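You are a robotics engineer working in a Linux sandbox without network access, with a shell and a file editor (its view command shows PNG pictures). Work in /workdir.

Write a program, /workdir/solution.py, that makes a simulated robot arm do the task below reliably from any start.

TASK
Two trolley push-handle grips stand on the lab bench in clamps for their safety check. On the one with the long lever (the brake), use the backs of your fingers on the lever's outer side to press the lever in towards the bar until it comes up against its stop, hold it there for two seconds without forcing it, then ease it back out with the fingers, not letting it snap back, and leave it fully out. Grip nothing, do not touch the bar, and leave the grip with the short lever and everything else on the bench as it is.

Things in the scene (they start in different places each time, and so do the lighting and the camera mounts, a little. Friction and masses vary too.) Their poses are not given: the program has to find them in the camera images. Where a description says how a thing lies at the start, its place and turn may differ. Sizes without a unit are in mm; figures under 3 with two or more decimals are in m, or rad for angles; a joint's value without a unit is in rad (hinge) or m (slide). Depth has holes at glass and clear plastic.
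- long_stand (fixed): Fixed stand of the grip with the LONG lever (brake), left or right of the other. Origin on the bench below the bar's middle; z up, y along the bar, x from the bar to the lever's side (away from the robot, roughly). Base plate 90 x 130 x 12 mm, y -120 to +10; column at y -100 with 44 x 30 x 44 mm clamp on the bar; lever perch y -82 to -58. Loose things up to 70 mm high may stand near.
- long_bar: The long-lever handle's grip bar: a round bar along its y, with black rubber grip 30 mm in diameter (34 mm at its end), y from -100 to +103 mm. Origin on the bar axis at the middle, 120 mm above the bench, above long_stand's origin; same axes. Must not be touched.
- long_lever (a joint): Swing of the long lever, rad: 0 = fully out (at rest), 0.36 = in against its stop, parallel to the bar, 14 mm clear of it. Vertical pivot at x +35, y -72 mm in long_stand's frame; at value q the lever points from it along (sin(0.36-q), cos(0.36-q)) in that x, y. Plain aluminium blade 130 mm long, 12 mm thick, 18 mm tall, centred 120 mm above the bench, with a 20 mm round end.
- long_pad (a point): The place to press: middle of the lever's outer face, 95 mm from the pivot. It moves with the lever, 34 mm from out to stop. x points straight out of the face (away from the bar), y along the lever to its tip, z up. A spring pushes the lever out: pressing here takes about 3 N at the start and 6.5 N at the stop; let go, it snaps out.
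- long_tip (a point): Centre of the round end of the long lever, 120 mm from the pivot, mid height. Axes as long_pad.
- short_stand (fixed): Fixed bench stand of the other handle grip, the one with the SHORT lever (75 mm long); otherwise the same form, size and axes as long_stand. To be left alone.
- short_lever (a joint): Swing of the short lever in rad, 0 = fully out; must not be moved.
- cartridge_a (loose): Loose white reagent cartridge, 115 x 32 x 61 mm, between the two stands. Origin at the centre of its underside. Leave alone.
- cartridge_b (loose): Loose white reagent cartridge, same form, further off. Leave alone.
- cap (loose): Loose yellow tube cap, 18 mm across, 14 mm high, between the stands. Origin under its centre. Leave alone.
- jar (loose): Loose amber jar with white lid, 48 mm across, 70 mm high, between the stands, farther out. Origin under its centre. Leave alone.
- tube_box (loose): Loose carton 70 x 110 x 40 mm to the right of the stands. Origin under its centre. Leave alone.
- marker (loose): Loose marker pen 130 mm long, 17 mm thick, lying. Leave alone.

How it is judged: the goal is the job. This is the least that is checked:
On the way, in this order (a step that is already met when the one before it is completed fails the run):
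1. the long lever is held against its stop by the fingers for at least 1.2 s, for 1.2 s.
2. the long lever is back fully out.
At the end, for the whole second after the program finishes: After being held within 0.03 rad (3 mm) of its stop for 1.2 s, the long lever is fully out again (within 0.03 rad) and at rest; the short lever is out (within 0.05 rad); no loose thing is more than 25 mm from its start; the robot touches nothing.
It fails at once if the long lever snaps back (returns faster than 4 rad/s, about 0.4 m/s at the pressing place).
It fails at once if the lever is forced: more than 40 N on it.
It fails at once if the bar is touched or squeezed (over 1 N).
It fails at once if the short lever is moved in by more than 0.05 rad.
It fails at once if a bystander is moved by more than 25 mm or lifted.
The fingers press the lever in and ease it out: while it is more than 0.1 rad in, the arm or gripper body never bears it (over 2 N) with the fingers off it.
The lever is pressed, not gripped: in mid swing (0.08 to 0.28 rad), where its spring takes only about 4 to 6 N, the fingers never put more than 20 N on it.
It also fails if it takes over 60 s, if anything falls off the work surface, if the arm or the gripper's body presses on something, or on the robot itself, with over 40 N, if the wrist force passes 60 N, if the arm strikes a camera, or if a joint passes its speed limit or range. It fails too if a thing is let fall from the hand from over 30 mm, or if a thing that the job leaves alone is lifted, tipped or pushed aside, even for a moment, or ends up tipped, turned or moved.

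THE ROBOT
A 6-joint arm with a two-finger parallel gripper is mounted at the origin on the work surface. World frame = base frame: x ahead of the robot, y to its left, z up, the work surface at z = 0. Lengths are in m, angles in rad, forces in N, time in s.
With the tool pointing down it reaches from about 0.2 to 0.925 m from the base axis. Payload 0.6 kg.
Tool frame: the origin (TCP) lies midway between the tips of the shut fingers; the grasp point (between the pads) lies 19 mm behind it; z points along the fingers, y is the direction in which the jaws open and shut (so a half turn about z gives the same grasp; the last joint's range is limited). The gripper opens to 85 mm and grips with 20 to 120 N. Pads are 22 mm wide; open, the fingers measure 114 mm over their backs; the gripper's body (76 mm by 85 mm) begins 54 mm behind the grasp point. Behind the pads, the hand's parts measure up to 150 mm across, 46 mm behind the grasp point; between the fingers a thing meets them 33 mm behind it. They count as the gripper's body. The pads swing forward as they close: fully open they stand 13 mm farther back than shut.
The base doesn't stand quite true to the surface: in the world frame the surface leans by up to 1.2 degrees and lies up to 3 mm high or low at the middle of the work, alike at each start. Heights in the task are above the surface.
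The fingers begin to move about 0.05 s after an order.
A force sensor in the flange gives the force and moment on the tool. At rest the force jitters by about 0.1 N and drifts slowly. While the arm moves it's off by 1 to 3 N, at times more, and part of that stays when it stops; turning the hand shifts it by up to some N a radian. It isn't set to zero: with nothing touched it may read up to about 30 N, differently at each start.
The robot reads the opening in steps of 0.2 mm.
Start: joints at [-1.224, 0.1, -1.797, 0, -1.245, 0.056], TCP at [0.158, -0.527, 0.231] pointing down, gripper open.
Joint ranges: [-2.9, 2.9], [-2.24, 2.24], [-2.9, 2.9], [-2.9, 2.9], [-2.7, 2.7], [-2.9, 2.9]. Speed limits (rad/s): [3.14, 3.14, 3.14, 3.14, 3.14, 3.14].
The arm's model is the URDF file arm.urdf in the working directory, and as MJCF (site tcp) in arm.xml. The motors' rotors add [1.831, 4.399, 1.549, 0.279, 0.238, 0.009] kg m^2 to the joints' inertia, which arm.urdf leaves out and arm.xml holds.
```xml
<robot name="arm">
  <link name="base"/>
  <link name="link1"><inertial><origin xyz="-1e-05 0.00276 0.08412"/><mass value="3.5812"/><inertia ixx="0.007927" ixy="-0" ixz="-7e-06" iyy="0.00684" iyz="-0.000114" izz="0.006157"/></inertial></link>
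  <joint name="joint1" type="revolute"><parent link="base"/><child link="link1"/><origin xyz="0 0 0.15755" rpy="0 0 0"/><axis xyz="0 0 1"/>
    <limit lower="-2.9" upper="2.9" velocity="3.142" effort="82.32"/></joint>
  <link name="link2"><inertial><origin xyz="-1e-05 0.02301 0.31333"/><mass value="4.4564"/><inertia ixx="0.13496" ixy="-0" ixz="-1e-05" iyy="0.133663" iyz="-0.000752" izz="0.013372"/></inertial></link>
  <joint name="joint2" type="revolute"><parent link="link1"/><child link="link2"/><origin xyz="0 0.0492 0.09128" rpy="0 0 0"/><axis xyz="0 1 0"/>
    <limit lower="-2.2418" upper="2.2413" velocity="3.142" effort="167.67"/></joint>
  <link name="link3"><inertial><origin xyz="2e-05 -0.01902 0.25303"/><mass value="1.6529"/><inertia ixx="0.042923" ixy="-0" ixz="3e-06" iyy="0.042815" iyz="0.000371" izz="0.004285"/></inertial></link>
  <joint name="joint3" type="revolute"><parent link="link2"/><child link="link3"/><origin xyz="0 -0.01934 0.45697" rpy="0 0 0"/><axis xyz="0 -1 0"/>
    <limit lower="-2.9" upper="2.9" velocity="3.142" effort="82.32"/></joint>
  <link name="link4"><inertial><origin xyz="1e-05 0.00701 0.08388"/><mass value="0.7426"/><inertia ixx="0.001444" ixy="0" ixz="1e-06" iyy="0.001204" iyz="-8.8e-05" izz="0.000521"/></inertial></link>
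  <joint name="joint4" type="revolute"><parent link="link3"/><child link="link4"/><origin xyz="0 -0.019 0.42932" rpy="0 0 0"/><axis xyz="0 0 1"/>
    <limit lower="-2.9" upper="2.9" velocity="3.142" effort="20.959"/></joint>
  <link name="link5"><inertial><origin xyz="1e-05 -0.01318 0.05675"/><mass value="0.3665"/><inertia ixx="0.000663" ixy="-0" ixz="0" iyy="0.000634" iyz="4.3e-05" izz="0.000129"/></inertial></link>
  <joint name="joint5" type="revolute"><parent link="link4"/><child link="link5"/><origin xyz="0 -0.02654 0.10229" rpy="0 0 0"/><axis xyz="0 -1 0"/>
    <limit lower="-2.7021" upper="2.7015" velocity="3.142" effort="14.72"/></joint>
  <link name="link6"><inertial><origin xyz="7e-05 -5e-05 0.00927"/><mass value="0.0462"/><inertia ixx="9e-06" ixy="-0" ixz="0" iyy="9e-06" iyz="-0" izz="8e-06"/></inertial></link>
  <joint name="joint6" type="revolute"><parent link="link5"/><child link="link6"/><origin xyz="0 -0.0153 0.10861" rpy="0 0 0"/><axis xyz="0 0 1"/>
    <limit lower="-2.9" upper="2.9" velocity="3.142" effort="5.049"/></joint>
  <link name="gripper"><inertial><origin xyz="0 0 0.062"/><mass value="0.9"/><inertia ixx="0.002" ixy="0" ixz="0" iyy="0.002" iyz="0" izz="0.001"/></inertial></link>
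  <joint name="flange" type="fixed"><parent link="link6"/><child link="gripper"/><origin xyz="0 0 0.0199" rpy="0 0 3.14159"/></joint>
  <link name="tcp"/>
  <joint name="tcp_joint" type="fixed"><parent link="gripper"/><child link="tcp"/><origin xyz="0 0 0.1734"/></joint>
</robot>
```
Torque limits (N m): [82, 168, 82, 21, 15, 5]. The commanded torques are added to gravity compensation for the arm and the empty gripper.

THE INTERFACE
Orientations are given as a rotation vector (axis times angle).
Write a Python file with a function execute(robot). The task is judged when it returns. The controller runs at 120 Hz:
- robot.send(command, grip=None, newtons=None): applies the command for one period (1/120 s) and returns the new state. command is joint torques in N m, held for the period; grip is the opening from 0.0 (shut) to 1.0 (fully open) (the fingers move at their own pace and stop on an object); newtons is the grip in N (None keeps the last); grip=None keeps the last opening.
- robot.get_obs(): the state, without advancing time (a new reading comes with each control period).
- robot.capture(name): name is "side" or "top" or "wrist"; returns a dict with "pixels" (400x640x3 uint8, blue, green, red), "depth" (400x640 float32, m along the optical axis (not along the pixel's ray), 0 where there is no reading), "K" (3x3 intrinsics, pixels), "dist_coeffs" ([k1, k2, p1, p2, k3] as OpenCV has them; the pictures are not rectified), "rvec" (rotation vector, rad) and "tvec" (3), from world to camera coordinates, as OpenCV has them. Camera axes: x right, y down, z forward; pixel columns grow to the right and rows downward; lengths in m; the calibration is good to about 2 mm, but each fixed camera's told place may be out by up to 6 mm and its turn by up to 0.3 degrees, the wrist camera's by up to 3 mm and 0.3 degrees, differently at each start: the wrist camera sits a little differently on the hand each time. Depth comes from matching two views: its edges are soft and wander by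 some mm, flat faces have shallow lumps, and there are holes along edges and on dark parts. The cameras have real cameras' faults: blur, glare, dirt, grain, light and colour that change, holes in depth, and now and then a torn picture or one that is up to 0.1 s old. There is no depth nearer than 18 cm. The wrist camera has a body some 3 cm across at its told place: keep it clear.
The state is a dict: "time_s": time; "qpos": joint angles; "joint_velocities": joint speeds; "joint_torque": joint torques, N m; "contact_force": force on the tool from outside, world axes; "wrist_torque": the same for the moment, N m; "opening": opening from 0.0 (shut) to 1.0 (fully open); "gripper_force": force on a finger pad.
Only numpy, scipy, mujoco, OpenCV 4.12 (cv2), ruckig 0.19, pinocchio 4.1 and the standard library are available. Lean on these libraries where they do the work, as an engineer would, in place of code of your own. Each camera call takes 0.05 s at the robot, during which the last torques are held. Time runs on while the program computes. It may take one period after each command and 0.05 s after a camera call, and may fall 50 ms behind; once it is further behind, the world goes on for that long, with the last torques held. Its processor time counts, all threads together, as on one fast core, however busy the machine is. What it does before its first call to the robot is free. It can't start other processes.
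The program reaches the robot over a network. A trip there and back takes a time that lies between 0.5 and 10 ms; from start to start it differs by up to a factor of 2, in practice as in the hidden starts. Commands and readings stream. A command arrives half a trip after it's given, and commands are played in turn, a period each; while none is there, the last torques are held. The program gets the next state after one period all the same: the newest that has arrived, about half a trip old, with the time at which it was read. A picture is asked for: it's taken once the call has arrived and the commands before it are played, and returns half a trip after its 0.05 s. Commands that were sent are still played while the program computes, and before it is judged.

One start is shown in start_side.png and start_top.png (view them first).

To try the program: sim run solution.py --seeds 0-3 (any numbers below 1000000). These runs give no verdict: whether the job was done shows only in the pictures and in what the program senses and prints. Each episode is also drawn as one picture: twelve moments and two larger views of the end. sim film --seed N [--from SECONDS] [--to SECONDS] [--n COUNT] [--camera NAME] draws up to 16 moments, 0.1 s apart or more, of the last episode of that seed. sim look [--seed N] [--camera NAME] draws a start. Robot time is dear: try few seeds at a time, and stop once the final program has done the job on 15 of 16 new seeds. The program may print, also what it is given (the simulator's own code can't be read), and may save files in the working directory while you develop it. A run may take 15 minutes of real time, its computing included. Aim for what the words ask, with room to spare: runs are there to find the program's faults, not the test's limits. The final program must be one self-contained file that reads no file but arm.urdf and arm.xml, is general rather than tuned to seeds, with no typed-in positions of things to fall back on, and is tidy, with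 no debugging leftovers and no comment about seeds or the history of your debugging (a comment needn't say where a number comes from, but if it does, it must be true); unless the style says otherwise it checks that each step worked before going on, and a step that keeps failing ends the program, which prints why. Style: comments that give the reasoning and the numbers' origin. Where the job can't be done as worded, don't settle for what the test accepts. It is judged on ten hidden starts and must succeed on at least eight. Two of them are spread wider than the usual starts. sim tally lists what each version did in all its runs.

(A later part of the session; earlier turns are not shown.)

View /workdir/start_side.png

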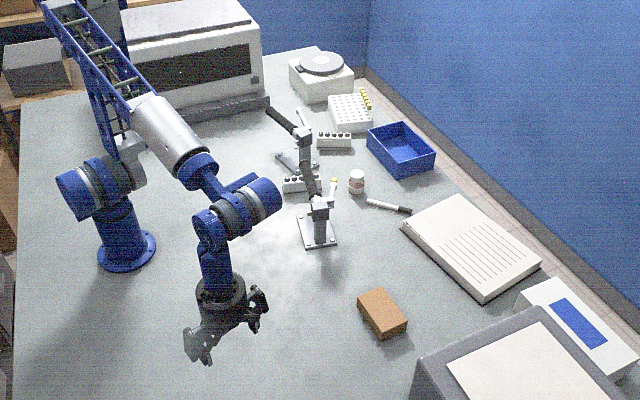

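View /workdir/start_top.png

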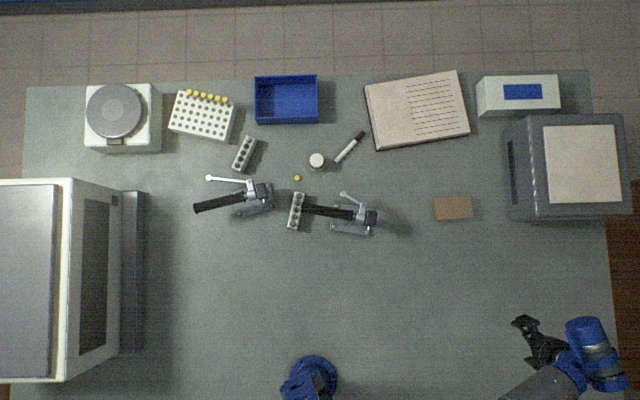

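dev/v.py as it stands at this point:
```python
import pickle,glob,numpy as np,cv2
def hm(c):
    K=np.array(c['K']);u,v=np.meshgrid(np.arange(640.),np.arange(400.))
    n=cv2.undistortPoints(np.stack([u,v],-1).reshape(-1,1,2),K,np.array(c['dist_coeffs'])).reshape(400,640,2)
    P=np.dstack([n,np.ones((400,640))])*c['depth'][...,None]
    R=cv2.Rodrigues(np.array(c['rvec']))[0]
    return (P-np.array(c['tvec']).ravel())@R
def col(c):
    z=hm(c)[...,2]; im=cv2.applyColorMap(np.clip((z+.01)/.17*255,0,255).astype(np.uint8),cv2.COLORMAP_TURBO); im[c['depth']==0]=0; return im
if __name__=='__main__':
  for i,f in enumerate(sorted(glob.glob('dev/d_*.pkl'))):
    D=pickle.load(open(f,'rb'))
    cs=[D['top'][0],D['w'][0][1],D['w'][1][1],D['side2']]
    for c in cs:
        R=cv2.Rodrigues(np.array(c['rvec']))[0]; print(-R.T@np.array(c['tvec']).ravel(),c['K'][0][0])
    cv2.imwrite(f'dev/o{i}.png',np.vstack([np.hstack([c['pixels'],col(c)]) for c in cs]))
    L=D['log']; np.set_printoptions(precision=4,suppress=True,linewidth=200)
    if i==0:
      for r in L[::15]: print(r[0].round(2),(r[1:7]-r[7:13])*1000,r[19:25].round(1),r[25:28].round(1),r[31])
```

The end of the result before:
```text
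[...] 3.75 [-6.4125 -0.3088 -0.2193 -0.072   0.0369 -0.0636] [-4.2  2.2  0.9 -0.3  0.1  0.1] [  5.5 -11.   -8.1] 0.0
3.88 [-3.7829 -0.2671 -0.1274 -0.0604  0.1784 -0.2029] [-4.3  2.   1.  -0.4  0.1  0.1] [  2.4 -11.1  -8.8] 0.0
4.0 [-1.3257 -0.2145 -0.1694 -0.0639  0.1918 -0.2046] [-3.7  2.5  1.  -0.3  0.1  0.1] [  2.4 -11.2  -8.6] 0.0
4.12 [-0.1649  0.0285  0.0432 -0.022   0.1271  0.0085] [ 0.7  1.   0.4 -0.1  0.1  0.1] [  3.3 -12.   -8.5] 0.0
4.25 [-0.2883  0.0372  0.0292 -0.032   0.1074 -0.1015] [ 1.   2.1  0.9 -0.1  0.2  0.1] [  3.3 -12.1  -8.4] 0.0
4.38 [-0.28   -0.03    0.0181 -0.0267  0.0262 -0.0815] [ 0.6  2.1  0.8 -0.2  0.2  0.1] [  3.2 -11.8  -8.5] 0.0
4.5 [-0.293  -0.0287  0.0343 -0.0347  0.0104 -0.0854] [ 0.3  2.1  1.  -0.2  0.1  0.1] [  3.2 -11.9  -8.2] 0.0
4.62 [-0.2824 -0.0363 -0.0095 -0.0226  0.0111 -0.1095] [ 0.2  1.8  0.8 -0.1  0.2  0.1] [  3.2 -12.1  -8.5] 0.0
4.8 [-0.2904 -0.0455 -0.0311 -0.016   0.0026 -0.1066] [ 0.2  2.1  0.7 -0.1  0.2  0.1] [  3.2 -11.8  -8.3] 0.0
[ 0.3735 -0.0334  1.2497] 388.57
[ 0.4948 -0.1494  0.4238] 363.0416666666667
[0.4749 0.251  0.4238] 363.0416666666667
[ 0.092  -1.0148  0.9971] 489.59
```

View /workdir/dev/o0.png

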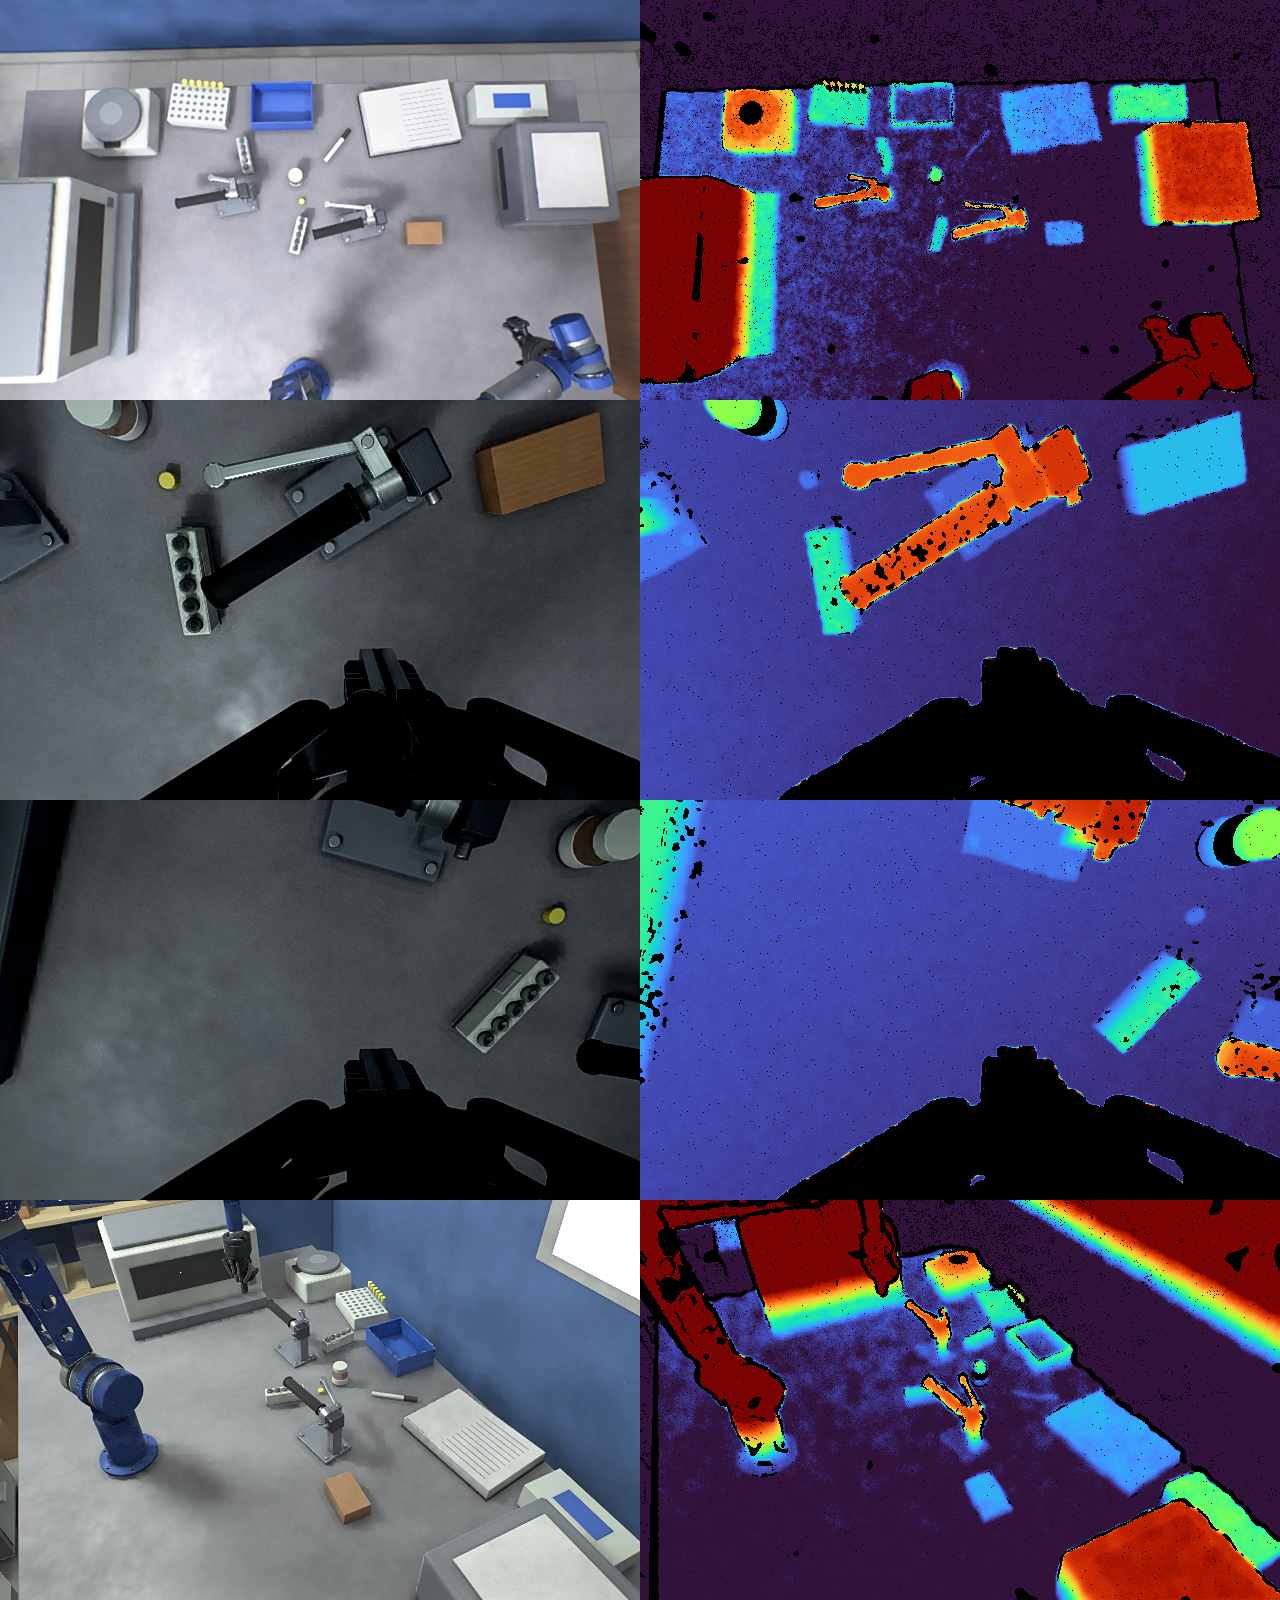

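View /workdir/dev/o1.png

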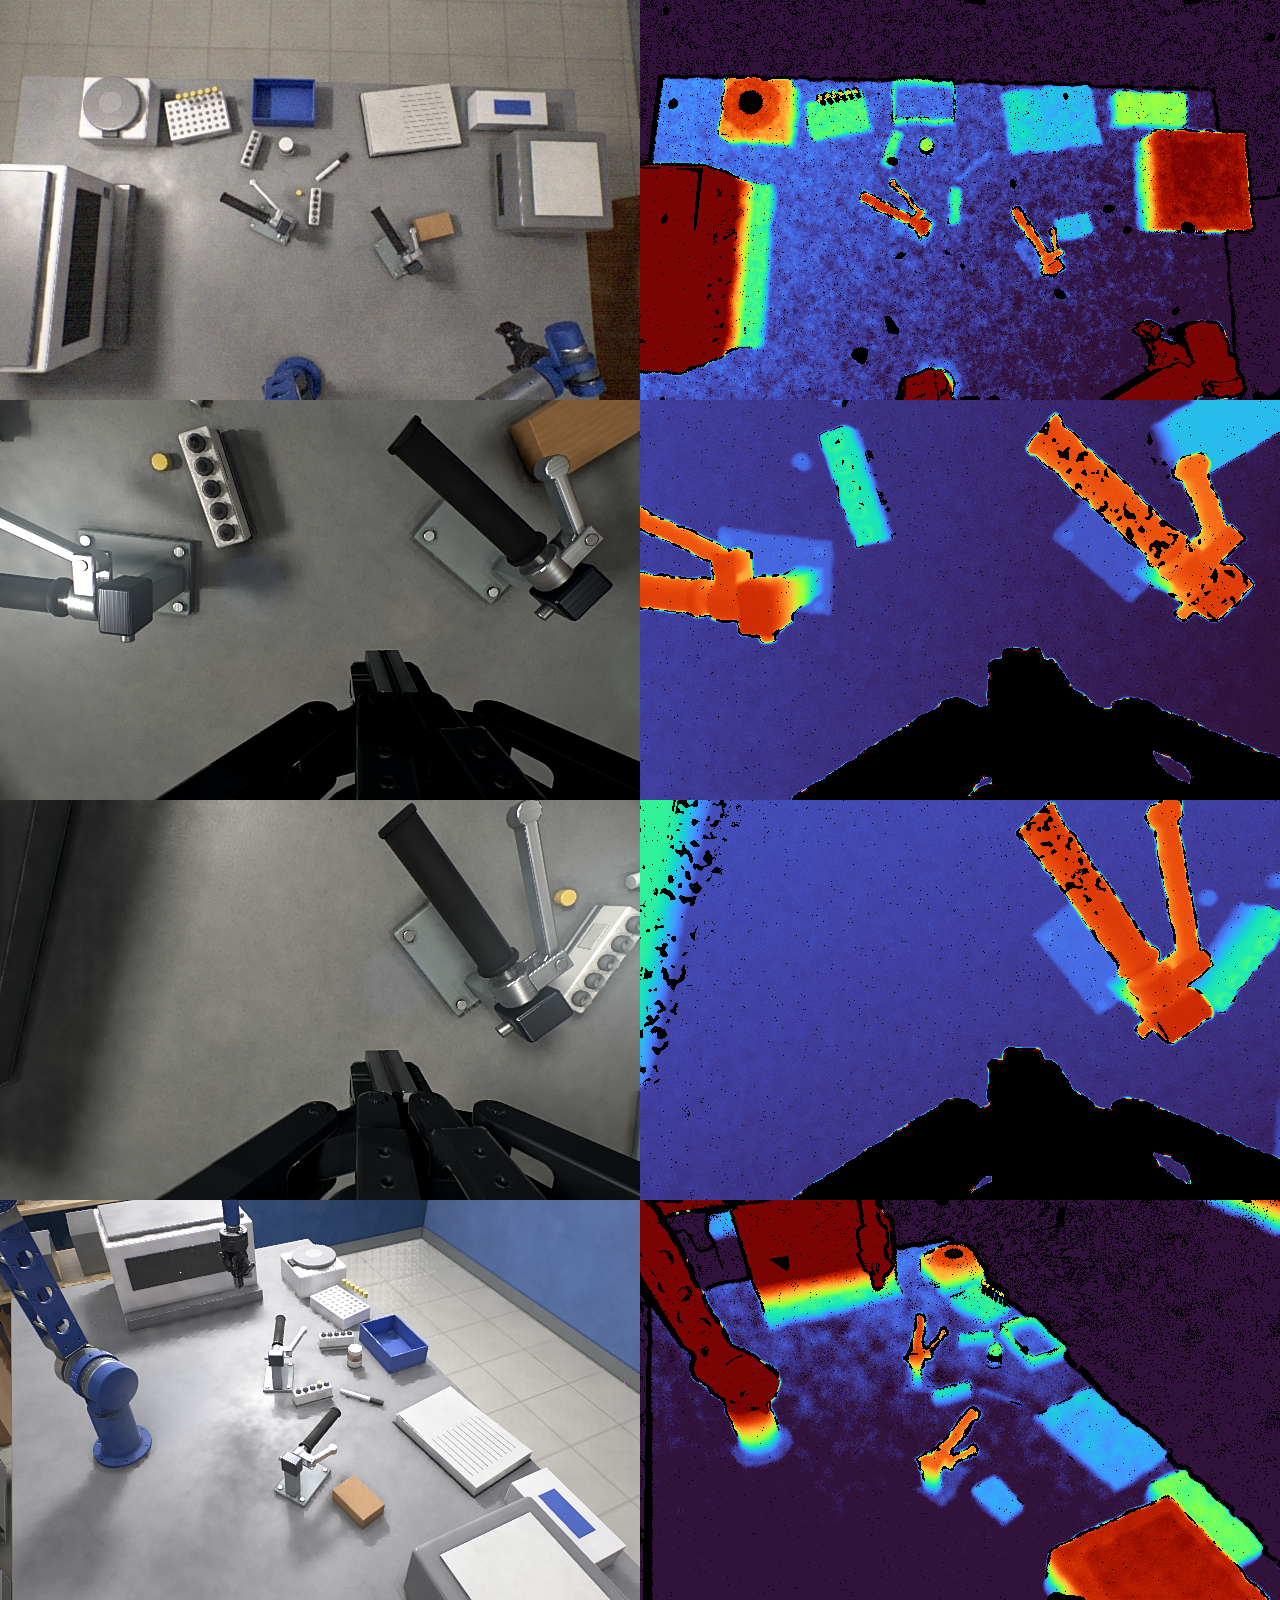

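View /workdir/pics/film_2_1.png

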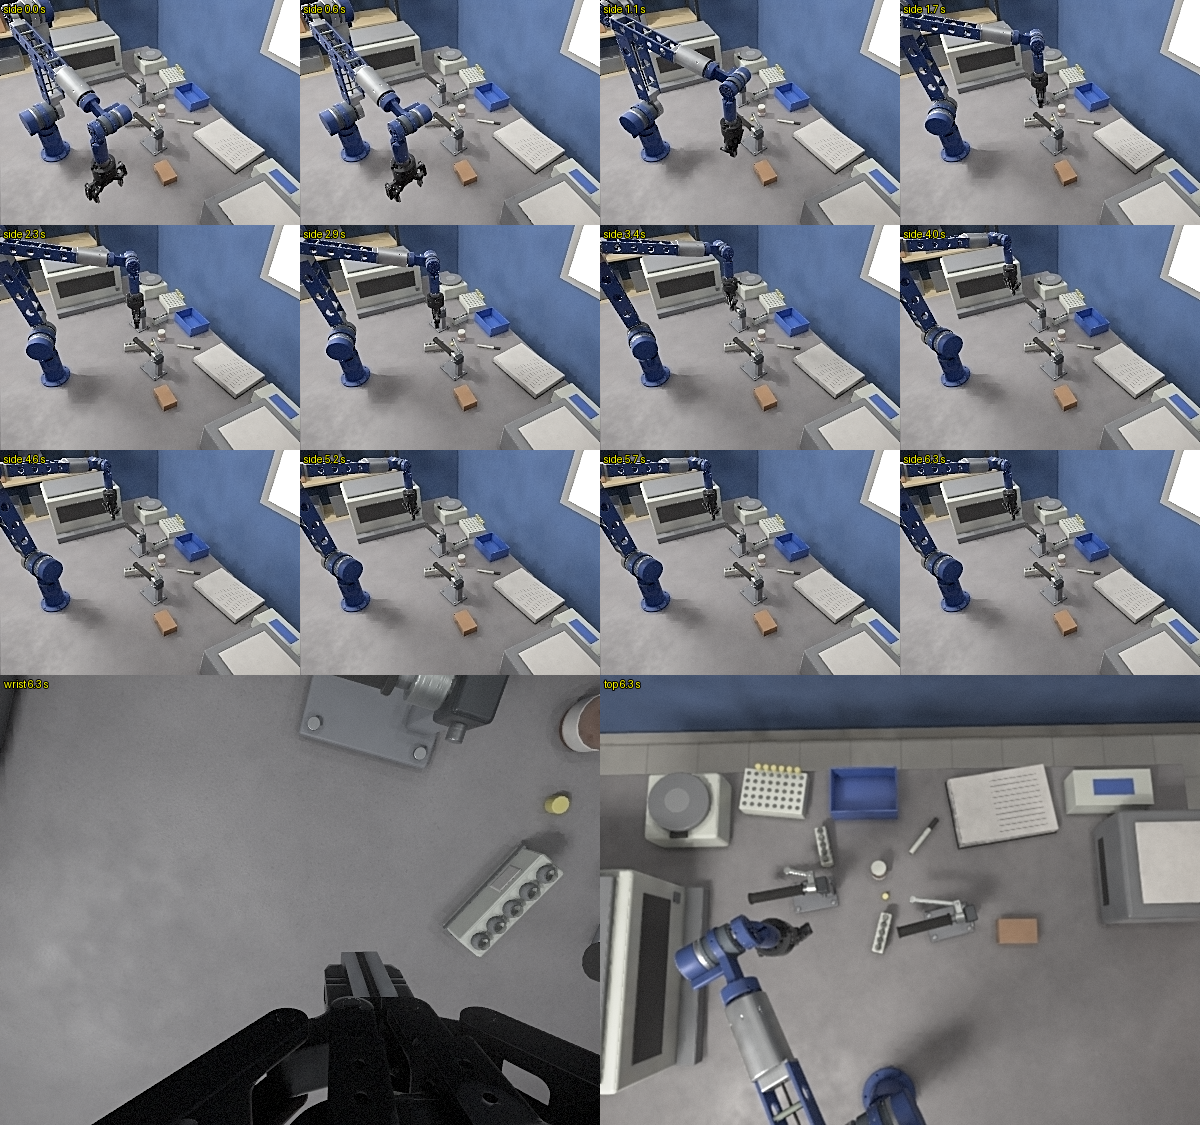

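```bash
cd /workdir; cat > solution.py <<'E'
"""Press the long brake lever to its stop with the back of the shut fingers, hold it, ease it out.

1. The top camera finds both handles by their outline at bar height.
2. The wrist camera confirms which has the long lever and measures its pose.
3. The shut hand, pointing down, is lowered outside the lever and follows the lever's arc until
   the force sensor feels the stop. It holds there, then comes back along the same arc.
4. The wrist camera confirms that the lever is fully out.

Units are m, rad, N and s. Sizes of the handle and the hand are those of the task sheet.
"""
from collections import deque
from dataclasses import dataclass

import cv2
import mujoco
import numpy as np
from ruckig import InputParameter, Ruckig, Trajectory
from scipy.optimize import least_squares
from scipy.spatial.transform import Rotation

DT = 1 / 120

# The handle, in the bar's frame: origin at the bar's middle, y along it, x to the lever, z up.
BAR_HEIGHT = 0.120
BAR_RADIUS = 0.015
BAR_Y = (-0.100, 0.103)
PIVOT = np.array([0.035, -0.072, 0.0])
SWING = 0.36
BLADE_HALF_THICKNESS = 0.006
BLADE_HALF_HEIGHT = 0.009
LONG_LENGTH = 0.130
SHORT_LENGTH = 0.075
KNOB_RADIUS = 0.010
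PAD_RADIUS = 0.095
STROKE = SWING * PAD_RADIUS

FINGER_BACK = 0.008
TIP_DEPTH = 0.007
STANDOFF = 0.020
TRAVEL_HEIGHT = 0.26

PRESS_SPEED = 0.012
CREEP_SPEED = 0.004
HOLD_FORCE = 12.0
HOLD_TIME = 2.2


class StepFailed(Exception):
    """A step did not work; the message says why."""


def turn_z(angle):
    return Rotation.from_rotvec([0, 0, angle]).as_matrix()


@dataclass
class Frame:
    """A pose in the world: origin p, axes in the columns of R."""
    p: np.ndarray
    R: np.ndarray

    def to_local(self, points):
        return (points - self.p) @ self.R

    def to_world(self, points):
        return points @ self.R.T + self.p

    def moved(self, shift, yaw=0.0):
        return Frame(self.to_world(np.asarray(shift)), self.R @ turn_z(yaw))


def lever_frame(angle):
    """The lever in the bar's frame: origin at the pivot, x out of the outer face, y to the tip."""
    return Frame(PIVOT, turn_z(angle - SWING))


# ------------------------------------------------------------------------------------------ arm

class Arm:
    KP = np.array([1500, 2500, 1200, 180, 170, 5.0])
    KD = np.array([110, 190, 75, 10, 9, 0.3])
    INTEGRAL_RATE = 4.0
    INTEGRAL_LIMIT = np.array([6, 8, 5, 1.5, 1.5, 0.4])

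    def __init__(self, robot):
        self.robot = robot
        self.model = mujoco.MjModel.from_xml_path("arm.xml")
        self.data = mujoco.MjData(self.model)
        self.obs = robot.get_obs()
        self.q_ref = np.array(self.obs["qpos"])
        self.v_ref = np.zeros(6)
        self.integral = np.zeros(6)
        self.forces = deque(maxlen=8)
        self.force_zero = np.zeros(3)

    def fk(self, q):
        self.data.qpos[:] = q
        mujoco.mj_kinematics(self.model, self.data)
        mujoco.mj_comPos(self.model, self.data)
        site = self.data.site("tcp")
        return Frame(site.xpos.copy(), site.xmat.reshape(3, 3).copy())

    def tool(self):
        return self.fk(self.obs["qpos"])

    def ik(self, goal, q):
        q = np.array(q)
        jac = np.zeros((6, 6))
        for _ in range(60):
            now = self.fk(q)
            error = np.r_[goal.p - now.p, Rotation.from_matrix(goal.R @ now.R.T).as_rotvec()]
            if np.abs(error).max() < 1e-6:
                low, high = self.model.jnt_range.T
                if np.all((q > low + 0.05) & (q < high - 0.05)):
                    return q
                break
            mujoco.mj_jacSite(self.model, self.data, jac[:3], jac[3:], self.model.site("tcp").id)
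            dq = np.linalg.solve(jac.T @ jac + 1e-6 * np.eye(6), jac.T @ error)
            q += dq * min(1.0, 0.3 / np.abs(dq).max())
        raise StepFailed(f"the hand cannot reach {goal.p.round(3)}")

    def send(self, torque):
        self.obs = self.robot.send(torque, grip=0.0, newtons=40)
        self.forces.append(self.obs["contact_force"])

    def track(self, q, integrate=True):
        v = (q - self.q_ref) / DT
        accel = np.clip((v - self.v_ref) / DT, -4, 4)
        error = self.q_ref - self.obs["qpos"]
        if integrate:
            self.integral = np.clip(self.integral + self.INTEGRAL_RATE * DT * self.KP * error,
                                    -self.INTEGRAL_LIMIT, self.INTEGRAL_LIMIT)
        self.fk(self.obs["qpos"])
        mujoco.mj_crb(self.model, self.data)
        inertial = np.zeros(6)
        mujoco.mj_mulM(self.model, self.data, inertial, accel)
        damping = self.KD * (self.v_ref - self.obs["joint_velocities"])
        self.q_ref, self.v_ref = q, v
        self.send(inertial + self.KP * error + damping + self.integral)

    def wait(self, seconds):
        for _ in range(round(seconds / DT)):
            self.track(self.q_ref)

    def rest(self):
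        self.wait(0.3)
        self.integral[:] = 0
        self.send(np.zeros(6))

    def resume(self):
        for _ in range(2):
            self.send(np.zeros(6))
        self.q_ref = np.array(self.obs["qpos"])

    def tare(self):
        self.wait(0.4)
        self.force_zero = np.mean(self.forces, axis=0)

    def force(self):
        return np.mean(self.forces, axis=0) - self.force_zero

    def swing_to(self, goal):
        seed = self.q_ref.copy()
        seed[0] = np.arctan2(goal.p[1], goal.p[0])
        for q in profile(self.q_ref, self.ik(goal, seed), speed=1.0, accel=2.5):
            self.track(q)

    def slide_to(self, p, speed, force_limit=np.inf):
        start = self.fk(self.q_ref)
        for point in profile(start.p, p, speed, accel=0.3):
            self.track(self.ik(Frame(point, start.R), self.q_ref))
            if np.linalg.norm(self.force()) > force_limit:
                return False
        return True


def profile(start, goal, speed, accel):
    """Jerk-limited rest-to-rest motion, one point per control period."""
    n = len(start)
    request, path = InputParameter(n), Trajectory(n)
    request.current_position, request.target_position = list(start), list(goal)
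    request.max_velocity, request.max_acceleration = [speed] * n, [accel] * n
    request.max_jerk = [6 * accel] * n
    Ruckig(n).calculate(request, path)
    for t in np.arange(DT, path.duration + DT, DT):
        yield np.array(path.at_time(min(t, path.duration))[0])


# --------------------------------------------------------------------------------------- vision

def scan(robot, camera):
    shots = [robot.capture(camera) for _ in range(3)]
    depths = np.sort([shot["depth"] for shot in shots], axis=0)
    depth = depths[1]
    rows, cols = np.nonzero(depth)
    shot = shots[-1]
    pixels = np.c_[cols, rows].astype(np.float32)[:, None]
    rays = cv2.undistortPoints(pixels, np.array(shot["K"]), np.array(shot["dist_coeffs"]))[:, 0]
    points = np.c_[rays, np.ones(len(rays))] * depth[rows, cols, None]
    return (points - np.ravel(shot["tvec"])) @ cv2.Rodrigues(np.array(shot["rvec"]))[0]


def fit_bench(points):
    near = points[::10]
    near = near[np.hypot(near[:, 0], near[:, 1]) < 0.8]
    design = np.c_[near[:, :2], np.ones(len(near))]
    plane = np.zeros(3)
    for band in (0.025, 0.012, 0.008, 0.006):
        inside = np.abs(near[:, 2] - design @ plane) < band
        if inside.sum() < 500:
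            raise StepFailed("the bench is not visible in the depth picture")
        plane = np.linalg.lstsq(design[inside], near[inside, 2], rcond=None)[0]
    lean = Rotation.from_rotvec([plane[1], -plane[0], 0]).as_matrix()
    return Frame(np.array([0, 0, plane[2]]), lean)


def solid_distance(*excess):
    """Signed distance to a box or cylinder, from how far a point lies beyond each of its sides."""
    excess = np.stack(excess)
    return np.linalg.norm(np.maximum(excess, 0), axis=0) + np.minimum(excess.max(axis=0), 0)


def span(values, low, high):
    return np.maximum(low - values, values - high)


def mount_distance(points):
    x, y, z = points.T
    bar = solid_distance(np.hypot(x, z) - BAR_RADIUS, span(y, *BAR_Y))
    clamp = solid_distance(np.abs(x) - 0.022, span(y, -0.115, -0.085), np.abs(z) - 0.022)
    perch = solid_distance(span(x, -0.018, 0.045), span(y, -0.082, -0.058), np.abs(z) - 0.015)
    return np.minimum(bar, np.minimum(clamp, perch))


def lever_distance(points, length, angle=0.0):
    x, y, z = lever_frame(angle).to_local(points).T
    knob_y = length - KNOB_RADIUS
    tall = np.abs(z) - BLADE_HALF_HEIGHT
    blade = solid_distance(np.abs(x) - BLADE_HALF_THICKNESS, span(y, 0, knob_y), tall)
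    knob = solid_distance(np.hypot(x, y - knob_y) - KNOB_RADIUS, tall)
    return np.minimum(blade, knob)


def find_handles(points, bench):
    cell, reach = 0.004, 0.92
    local = bench.to_local(points)
    corner = np.array([0.0, -reach])
    shape = (round(reach / cell), round(2 * reach / cell))
    index = np.round((local[:, :2] - corner) / cell).astype(int)
    inside = np.all((index >= 0) & (index < shape), axis=1)
    level = np.zeros(shape, np.uint8)
    level[tuple(index[inside & (np.abs(local[:, 2] - BAR_HEIGHT - 0.01) < 0.03)].T)] = 1
    level = cv2.morphologyEx(level, cv2.MORPH_CLOSE, np.ones((2, 2), np.uint8), anchor=(0, 0))
    level = level.astype(np.float32)

    offsets = np.arange(-36, 37) * cell
    grid = np.stack(np.meshgrid(offsets, offsets, [0.0], indexing="ij"), axis=-1).reshape(-1, 3)
    yaws = np.radians(np.arange(-120, 121, 5))
    scores = []
    for yaw in yaws:
        turned = grid @ turn_z(yaw)
        body = np.minimum(mount_distance(turned), lever_distance(turned, SHORT_LENGTH))
        solid = body < 0
        clear = (np.minimum(body, lever_distance(turned, LONG_LENGTH)) > 0.008) & (body < 0.024)
        kernel = (solid / solid.sum() - clear / clear.sum()).reshape(len(offsets), -1)
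        scores.append(cv2.filter2D(level, -1, kernel, borderType=cv2.BORDER_CONSTANT))
    scores = np.array(scores)
    best = scores.max(axis=0)

    handles = []
    for _ in range(2):
        i, j = np.unravel_index(best.argmax(), shape)
        print("score", best[i, j])
        if best[i, j] < 0.5:
            break
        shift = np.r_[corner + cell * np.array([i, j]), BAR_HEIGHT]
        handles.append(bench.moved(shift, yaws[scores[:, i, j].argmax()]))
        cv2.circle(best, (int(j), int(i)), round(0.08 / cell), 0, -1)
    print("next", best.max())
    return handles


def points_near(points, handle):
    local = handle.to_local(points)
    x, y, z = local.T
    return local[(span(x, -0.05, 0.12) < 0) & (np.abs(y) < 0.14) & (span(z, -0.015, 0.04) < 0)]


def refine(points, handle):
    local = points_near(points, handle)
    if len(local) < 150:
        raise StepFailed("too little of the handle shows in the depth picture")
    local = local[::len(local) // 1500 + 1]

    def misfit(pose):
        moved = (local - pose[:3]) @ turn_z(pose[3])
        return np.minimum(mount_distance(moved), lever_distance(moved, LONG_LENGTH))

    pose = np.zeros(4)
    for scale in (0.005, 0.0015):
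        pose = least_squares(misfit, pose, loss="cauchy", f_scale=scale,
                             x_scale=[1, 1, 1, 10], ftol=1e-4, max_nfev=20).x
    return handle.moved(pose[:3], pose[3]), np.mean(np.abs(misfit(pose)) < 0.004)


def long_part(points, handle):
    """Points on the stretch of blade that only the long lever has, in the resting lever's frame."""
    blade = lever_frame(0).to_local(points_near(points, handle))
    x, y, _ = blade.T
    return blade[(np.abs(x) < 0.018) & (span(y, SHORT_LENGTH + 0.010, LONG_LENGTH) < 0)]
E
cat > dev/t1.py <<'E'
import sys,time,pickle,glob; sys.path.insert(0,'.')
from solution import *
np.set_printoptions(precision=4,suppress=True,linewidth=200)
class F:
    def __init__(s,l): s.l=l; s.i=0
    def capture(s,n): s.i+=1; return s.l[s.i%len(s.l)]
ims=[]
for f,wi in zip(sorted(glob.glob('dev/d_*.pkl')),(0,1)):
    D=pickle.load(open(f,'rb')); t=time.process_time()
    P=scan(F(D['top']),'top'); b=fit_bench(P); print(b.p,b.R[:,2],time.process_time()-t)
    H=find_handles(P,b); print(time.process_time()-t)
    H=[refine(P,h) for h in H]; print(time.process_time()-t)
    for h,g in H: print(h.p,np.arctan2(h.R[1,0],h.R[0,0]),g,len(long_part(P,h)))
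    h=max(H,key=lambda h:len(long_part(P,h[0])))[0]
    W=scan(F([D['w'][wi][1]]),'wrist'); b2=fit_bench(W); h2,g=refine(W,h); print('wrist',h2.p,np.arctan2(h2.R[1,0],h2.R[0,0]),g,b2.R[:,2],b2.to_local(h2.p),np.median(long_part(W,h2),0),len(long_part(W,h2)))
    L=points_near(W,h2); im=np.zeros((700,1200,3),np.uint8)
    c=cv2.applyColorMap(np.clip((L[:,2]+.015)/.04*255,0,255).astype(np.uint8),cv2.COLORMAP_TURBO)[:,0]
    for p,k in zip(L,c): cv2.circle(im,(int(600-p[1]*4000),int(480-p[0]*4000)),2,k.tolist(),-1)
    u,v=np.meshgrid(np.arange(1200),np.arange(700)); G=np.c_[(480-v.ravel())/4000,(600-u.ravel())/4000,0*u.ravel()]
    d=np.minimum(mount_distance(G),lever_distance(G,.13)).reshape(700,1200); im[abs(d)<.0002]=255; ims.append(im)
    for nm,m in dict(perch=(abs(L[:,1]+.07)<.008)&(abs(L[:,0]-.028)<.008),collar=(abs(L[:,1]+.07)<.008)&(abs(L[:,0])<.004),clamp=(abs(L[:,1]+.1)<.008)&(abs(L[:,0])<.01),bar=(abs(L[:,1]-.03)<.05)&(abs(L[:,0])<.003)).items(): print(nm,np.median(L[m,2]))
cv2.imwrite('dev/o.png',np.vstack(ims))
E
python dev/t1.py
```

View /workdir/dev/o.png

```text
[ 0.      0.     -0.0129] [-0.0068 -0.0192  0.9998] 0.395168714
score 0.8785047
score 0.85794395
next 0.66393703
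3.265870625
3.9998266320000004
[0.5642 0.2769 0.1153] 0.14913872519826196 0.8015075376884422 0
[ 0.4722 -0.1293  0.1067] 0.23607578025662285 0.7951945080091534 43
wrist [ 0.4726 -0.1338  0.117 ] 0.22985779553931818 0.9620853080568721 [-0.0071 -0.0148  0.9999] [ 0.4734 -0.132   0.1201] [-0.001   0.1106  0.0083] 984
perch 0.015372226774060593
collar 0.01790372995997577
clamp 0.02249352096393761
bar 0.014530628156115062
[ 0.      0.     -0.0042] [-0.0113 -0.0145  0.9998] 0.1492663950000015
score 0.8799931
score 0.8515038
next 0.6930041
2.938638718
3.791856612
[ 0.4414 -0.2804  0.1149] -0.9649488901058523 0.7846153846153846 0
[0.5177 0.1368 0.1222] -0.41552538598217226 0.8038507821901324 37
wrist [0.5068 0.1308 0.1204] -0.4480405627979876 0.9714912280701754 [-0.0093 -0.0112  0.9999] [0.508  0.1322 0.12  ] [-0.0041  0.1105  0.0077] 1585
perch 0.01476644260783526
collar 0.017989834794185502
clamp 0.022378387236884373
bar 0.014694080422288215
```

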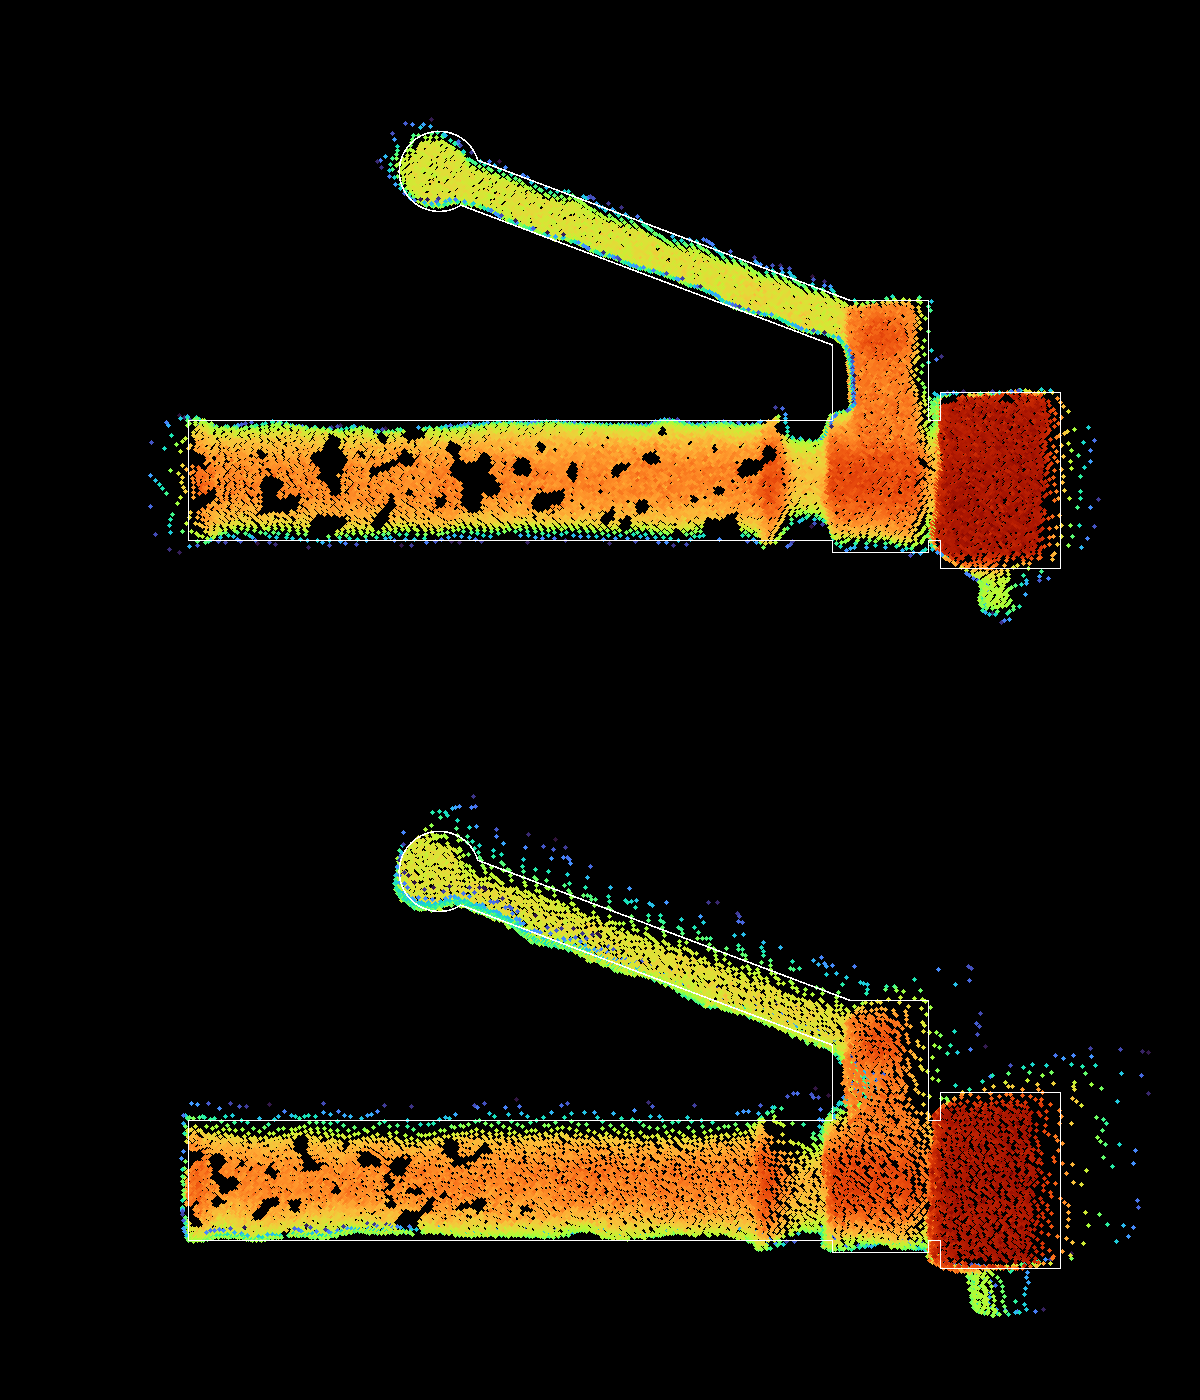

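```bash
cd /workdir; python - <<'E'
s=open('solution.py').read()
a=s.index('def find_handles'); b=s.index('def points_near')
s=s[:a]+'''def outline_templates():
    offsets = np.arange(-36, 37) * MAP_CELL
    grid = np.stack(np.meshgrid(offsets, offsets, [0.0], indexing="ij"), axis=-1).reshape(-1, 3)
    templates = []
    for yaw in MAP_YAWS:
        turned = grid @ turn_z(yaw)
        body = np.minimum(mount_distance(turned), lever_distance(turned, SHORT_LENGTH))
        solid = body < 0
        clear = (np.minimum(body, lever_distance(turned, LONG_LENGTH)) > 0.008) & (body < 0.024)
        template = solid / solid.sum() - clear / clear.sum()
        templates.append(template.reshape(len(offsets), -1).astype(np.float32))
    return templates


def find_handles(points, bench, templates):
    local = bench.to_local(points)
    corner = np.array([0.0, -REACH])
    shape = (round(REACH / MAP_CELL), round(2 * REACH / MAP_CELL))
    index = np.round((local[:, :2] - corner) / MAP_CELL).astype(int)
    on_map = np.all((index >= 0) & (index < shape), axis=1)

    def occupied(low, high):
        cells = np.zeros(shape, np.uint8)
        cells[tuple(index[on_map & (span(local[:, 2], low, high) < 0)].T)] = 1
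        return cells

    level = cv2.morphologyEx(occupied(0.10, 0.16), cv2.MORPH_CLOSE, np.ones((3, 3), np.uint8))
    level[cv2.dilate(occupied(0.175, 0.50), np.ones((7, 7), np.uint8)) > 0] = 0
    scores = np.array([cv2.filter2D(level, cv2.CV_32F, template, borderType=cv2.BORDER_CONSTANT)
                       for template in templates])
    best = scores.max(axis=0)

    handles = []
    for _ in range(2):
        i, j = np.unravel_index(best.argmax(), shape)
        print("score", best[i, j])
        if best[i, j] < 0.5:
            break
        shift = np.r_[corner + MAP_CELL * np.array([i, j]), BAR_HEIGHT]
        handles.append(bench.moved(shift, MAP_YAWS[scores[:, i, j].argmax()]))
        cv2.circle(best, (int(j), int(i)), round(0.12 / MAP_CELL), 0, -1)
    print("next", best.max())
    return handles


'''+s[b:]
s=s.replace('''PRESS_SPEED =''','''REACH = 0.925
MAP_CELL = 0.004
MAP_YAWS = np.radians(np.arange(-120, 121, 6))

PRESS_SPEED =''',1)
s+='''

def lever_angle(points, handle):
    x, y, z = (points_near(points, handle) - PIVOT).T
    radius, angle = np.hypot(x, y), SWING - np.arctan2(x, y)
    blade = (span(radius, 0.085, LONG_LENGTH) < 0) & (span(angle, -0.15, SWING + 0.08) < 0)
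    blade &= np.abs(z - BLADE_HALF_HEIGHT) < 0.004
    return np.median(angle[blade]) if blade.sum() > 100 else None


# ----------------------------------------------------------------------------------------- task

HAND_DOWN = np.diag([1.0, -1.0, -1.0])


def look_pose(handle):
    view = handle.moved([-0.045, -0.024, TRAVEL_HEIGHT - BAR_HEIGHT])
    return Frame(view.p, view.R @ HAND_DOWN)


def inspect(arm, handle):
    for _ in range(3):
        arm.swing_to(look_pose(handle))
        arm.rest()
        points = scan(arm.robot, "wrist")
        fitted, share = refine(points, handle)
        angle = lever_angle(points, fitted)
        arm.resume()
        print("inspect", fitted.p, fitted.to_local(handle.p), share, angle)
        if share > 0.8:
            return fitted, angle, points
    return handle, None, points


def locate_long_handle(arm, templates):
    for _ in range(2):
        points = scan(arm.robot, "top")
        handles = find_handles(points, fit_bench(points), templates)
        handles = [refine(points, handle)[0] for handle in handles]
        handles.sort(key=lambda handle: -len(long_part(points, handle)))
        print([len(long_part(points, handle)) for handle in handles])
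        arm.resume()
        if handles:
            break
    if handles:
        lifted = arm.tool().p
        lifted[2] = TRAVEL_HEIGHT
        arm.slide_to(lifted, 0.1)
    for handle in handles:
        handle, angle, points = inspect(arm, handle)
        if angle is not None:
            return handle
    raise StepFailed("no handle with a long lever was found")


class Stroke:
    def __init__(self, arm, handle):
        self.arm, self.handle = arm, handle
        self.travel = -STANDOFF
        self.speed = 0.0
        outward = handle.R[:, 0]
        self.quarter_turn = -np.sign(np.cross(handle.p, outward)[2] - 0.0) * np.pi / 2 or np.pi / 2

    def lever(self):
        angle = np.clip(self.travel / PAD_RADIUS, 0, SWING)
        return self.handle.moved(PIVOT, angle - SWING), self.travel - angle * PAD_RADIUS

    def pose(self):
        lever, beyond = self.lever()
        tip = lever.moved([BLADE_HALF_THICKNESS + FINGER_BACK - beyond, PAD_RADIUS, -TIP_DEPTH],
                          self.quarter_turn)
        return Frame(tip.p, tip.R @ HAND_DOWN)

    def push(self):
        return self.arm.force() @ self.lever()[0].R[:, 0]

    def reached(self):
        inward = -self.lever()[0].R[:, 0]
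        return self.travel + (self.arm.tool().p - self.pose().p) @ inward

    def step(self, speed):
        self.speed += np.clip(speed - self.speed, -0.08 * DT, 0.08 * DT)
        self.travel += self.speed * DT
        self.arm.track(self.arm.ik(self.pose(), self.arm.q_ref), integrate=False)
        LOG.append([self.arm.obs["time_s"], self.travel, self.reached(), self.push(), *self.arm.force()])

    def press(self):
        while self.push() < HOLD_FORCE:
            if self.travel > STROKE + 0.025:
                raise StepFailed("no stop was felt where the lever should have met it")
            self.step(PRESS_SPEED if self.push() < 8 else CREEP_SPEED)

    def hold(self):
        for _ in range(round(HOLD_TIME / DT)):
            self.step(np.clip(0.001 * (HOLD_FORCE - self.push()), -CREEP_SPEED, CREEP_SPEED))

    def ease_out(self):
        while self.travel > -STANDOFF:
            self.step(-PRESS_SPEED)
        while abs(self.speed) > 1e-9:
            self.step(0.0)

LOG = []

def execute(robot):
    cv2.setNumThreads(1)
    templates = outline_templates()
    arm = Arm(robot)
    try:
        handle = locate_long_handle(arm, templates)
        stroke = Stroke(arm, handle)
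        ready = stroke.pose()
        above = ready.p + (TRAVEL_HEIGHT - BAR_HEIGHT) * handle.R[:, 2]
        arm.swing_to(Frame(above, ready.R))
        arm.tare()
        if not arm.slide_to(ready.p, 0.06, 10):
            raise StepFailed("blocked")
        arm.tare()
        try:
            stroke.press()
            stroke.hold()
        finally:
            stroke.ease_out()
            arm.slide_to(above, 0.1)
        inspect(arm, handle)
    except StepFailed as failure:
        print("Stopped:", failure)
    arm.rest()
'''
open('solution.py','w').write(s)
E
cat > dev/wrap.py <<'E'

_execute=execute
def execute(robot):
    import pickle,time
    class W:
        L=[];C=[];t=0
        def get_obs(s): return robot.get_obs()
        def send(s,c,**k):
            o=robot.send(c,**k); s.t=o['time_s']; s.L.append((c,o)); return o
        def capture(s,n):
            c=robot.capture(n); s.C.append((n,s.t,c)); return c
    w=W(); w.L=[]; w.C=[]
    try: _execute(w)
    finally:
        fn='dev/r_%d.pkl'%(time.time()*1000%1e9); print(fn)
        pickle.dump(dict(L=w.L,C=w.C,LOG=globals().get('LOG')),open(fn,'wb'))
E
cat solution.py dev/wrap.py > dev/rec.py; sim run dev/rec.py --seeds 1-2
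```

```text
seed 1: ran (28.55 s, 0.54 s of it while the program computed)
  peaks (forces smoothed over 0.04 s; joint_speed as a share of its limit): {'wrist_N': 13.2, 'joint_speed': 0.32}
  printed:
    score 0.8986866
    score 0.85838044
    next 0.69781774
    [43, 0]
    inspect [ 0.47150994 -0.13379564  0.11705288] [ 0.00161325  0.00400425 -0.0104455 ] 0.9551325628823929 0.009459561942035066
    inspect [ 0.471558   -0.13375741  0.11704205] [-5.54476867e-05 -2.59180063e-05  1.18843775e-05] 0.9758787043418332 0.009884493500926017
    dev/r_224633856.pkl
seed 2: ran (27.45 s, 0.66 s of it while the program computed)
  peaks (forces smoothed over 0.04 s; joint_speed as a share of its limit): {'wrist_N': 13.32, 'joint_speed': 0.32}
  printed:
    score 0.87060463
    score 0.8519549
    next 0.7018673
    [37, 0]
    inspect [0.50616172 0.13232655 0.1200807 ] [0.00840735 0.00907637 0.00191245] 0.9711267605633803 0.008816212048371574
    inspect [0.50577516 0.13163968 0.12008618] [ 4.82592585e-05  7.86465938e-04 -1.97825076e-05] 0.9783050847457627 0.01072788852861134
    dev/r_224632799.pkl
seed 1 drawn, picture: /workdir/pics/film_4_1.png
seed 2 drawn, picture: /workdir/pics/film_4_2.png
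2 run
```

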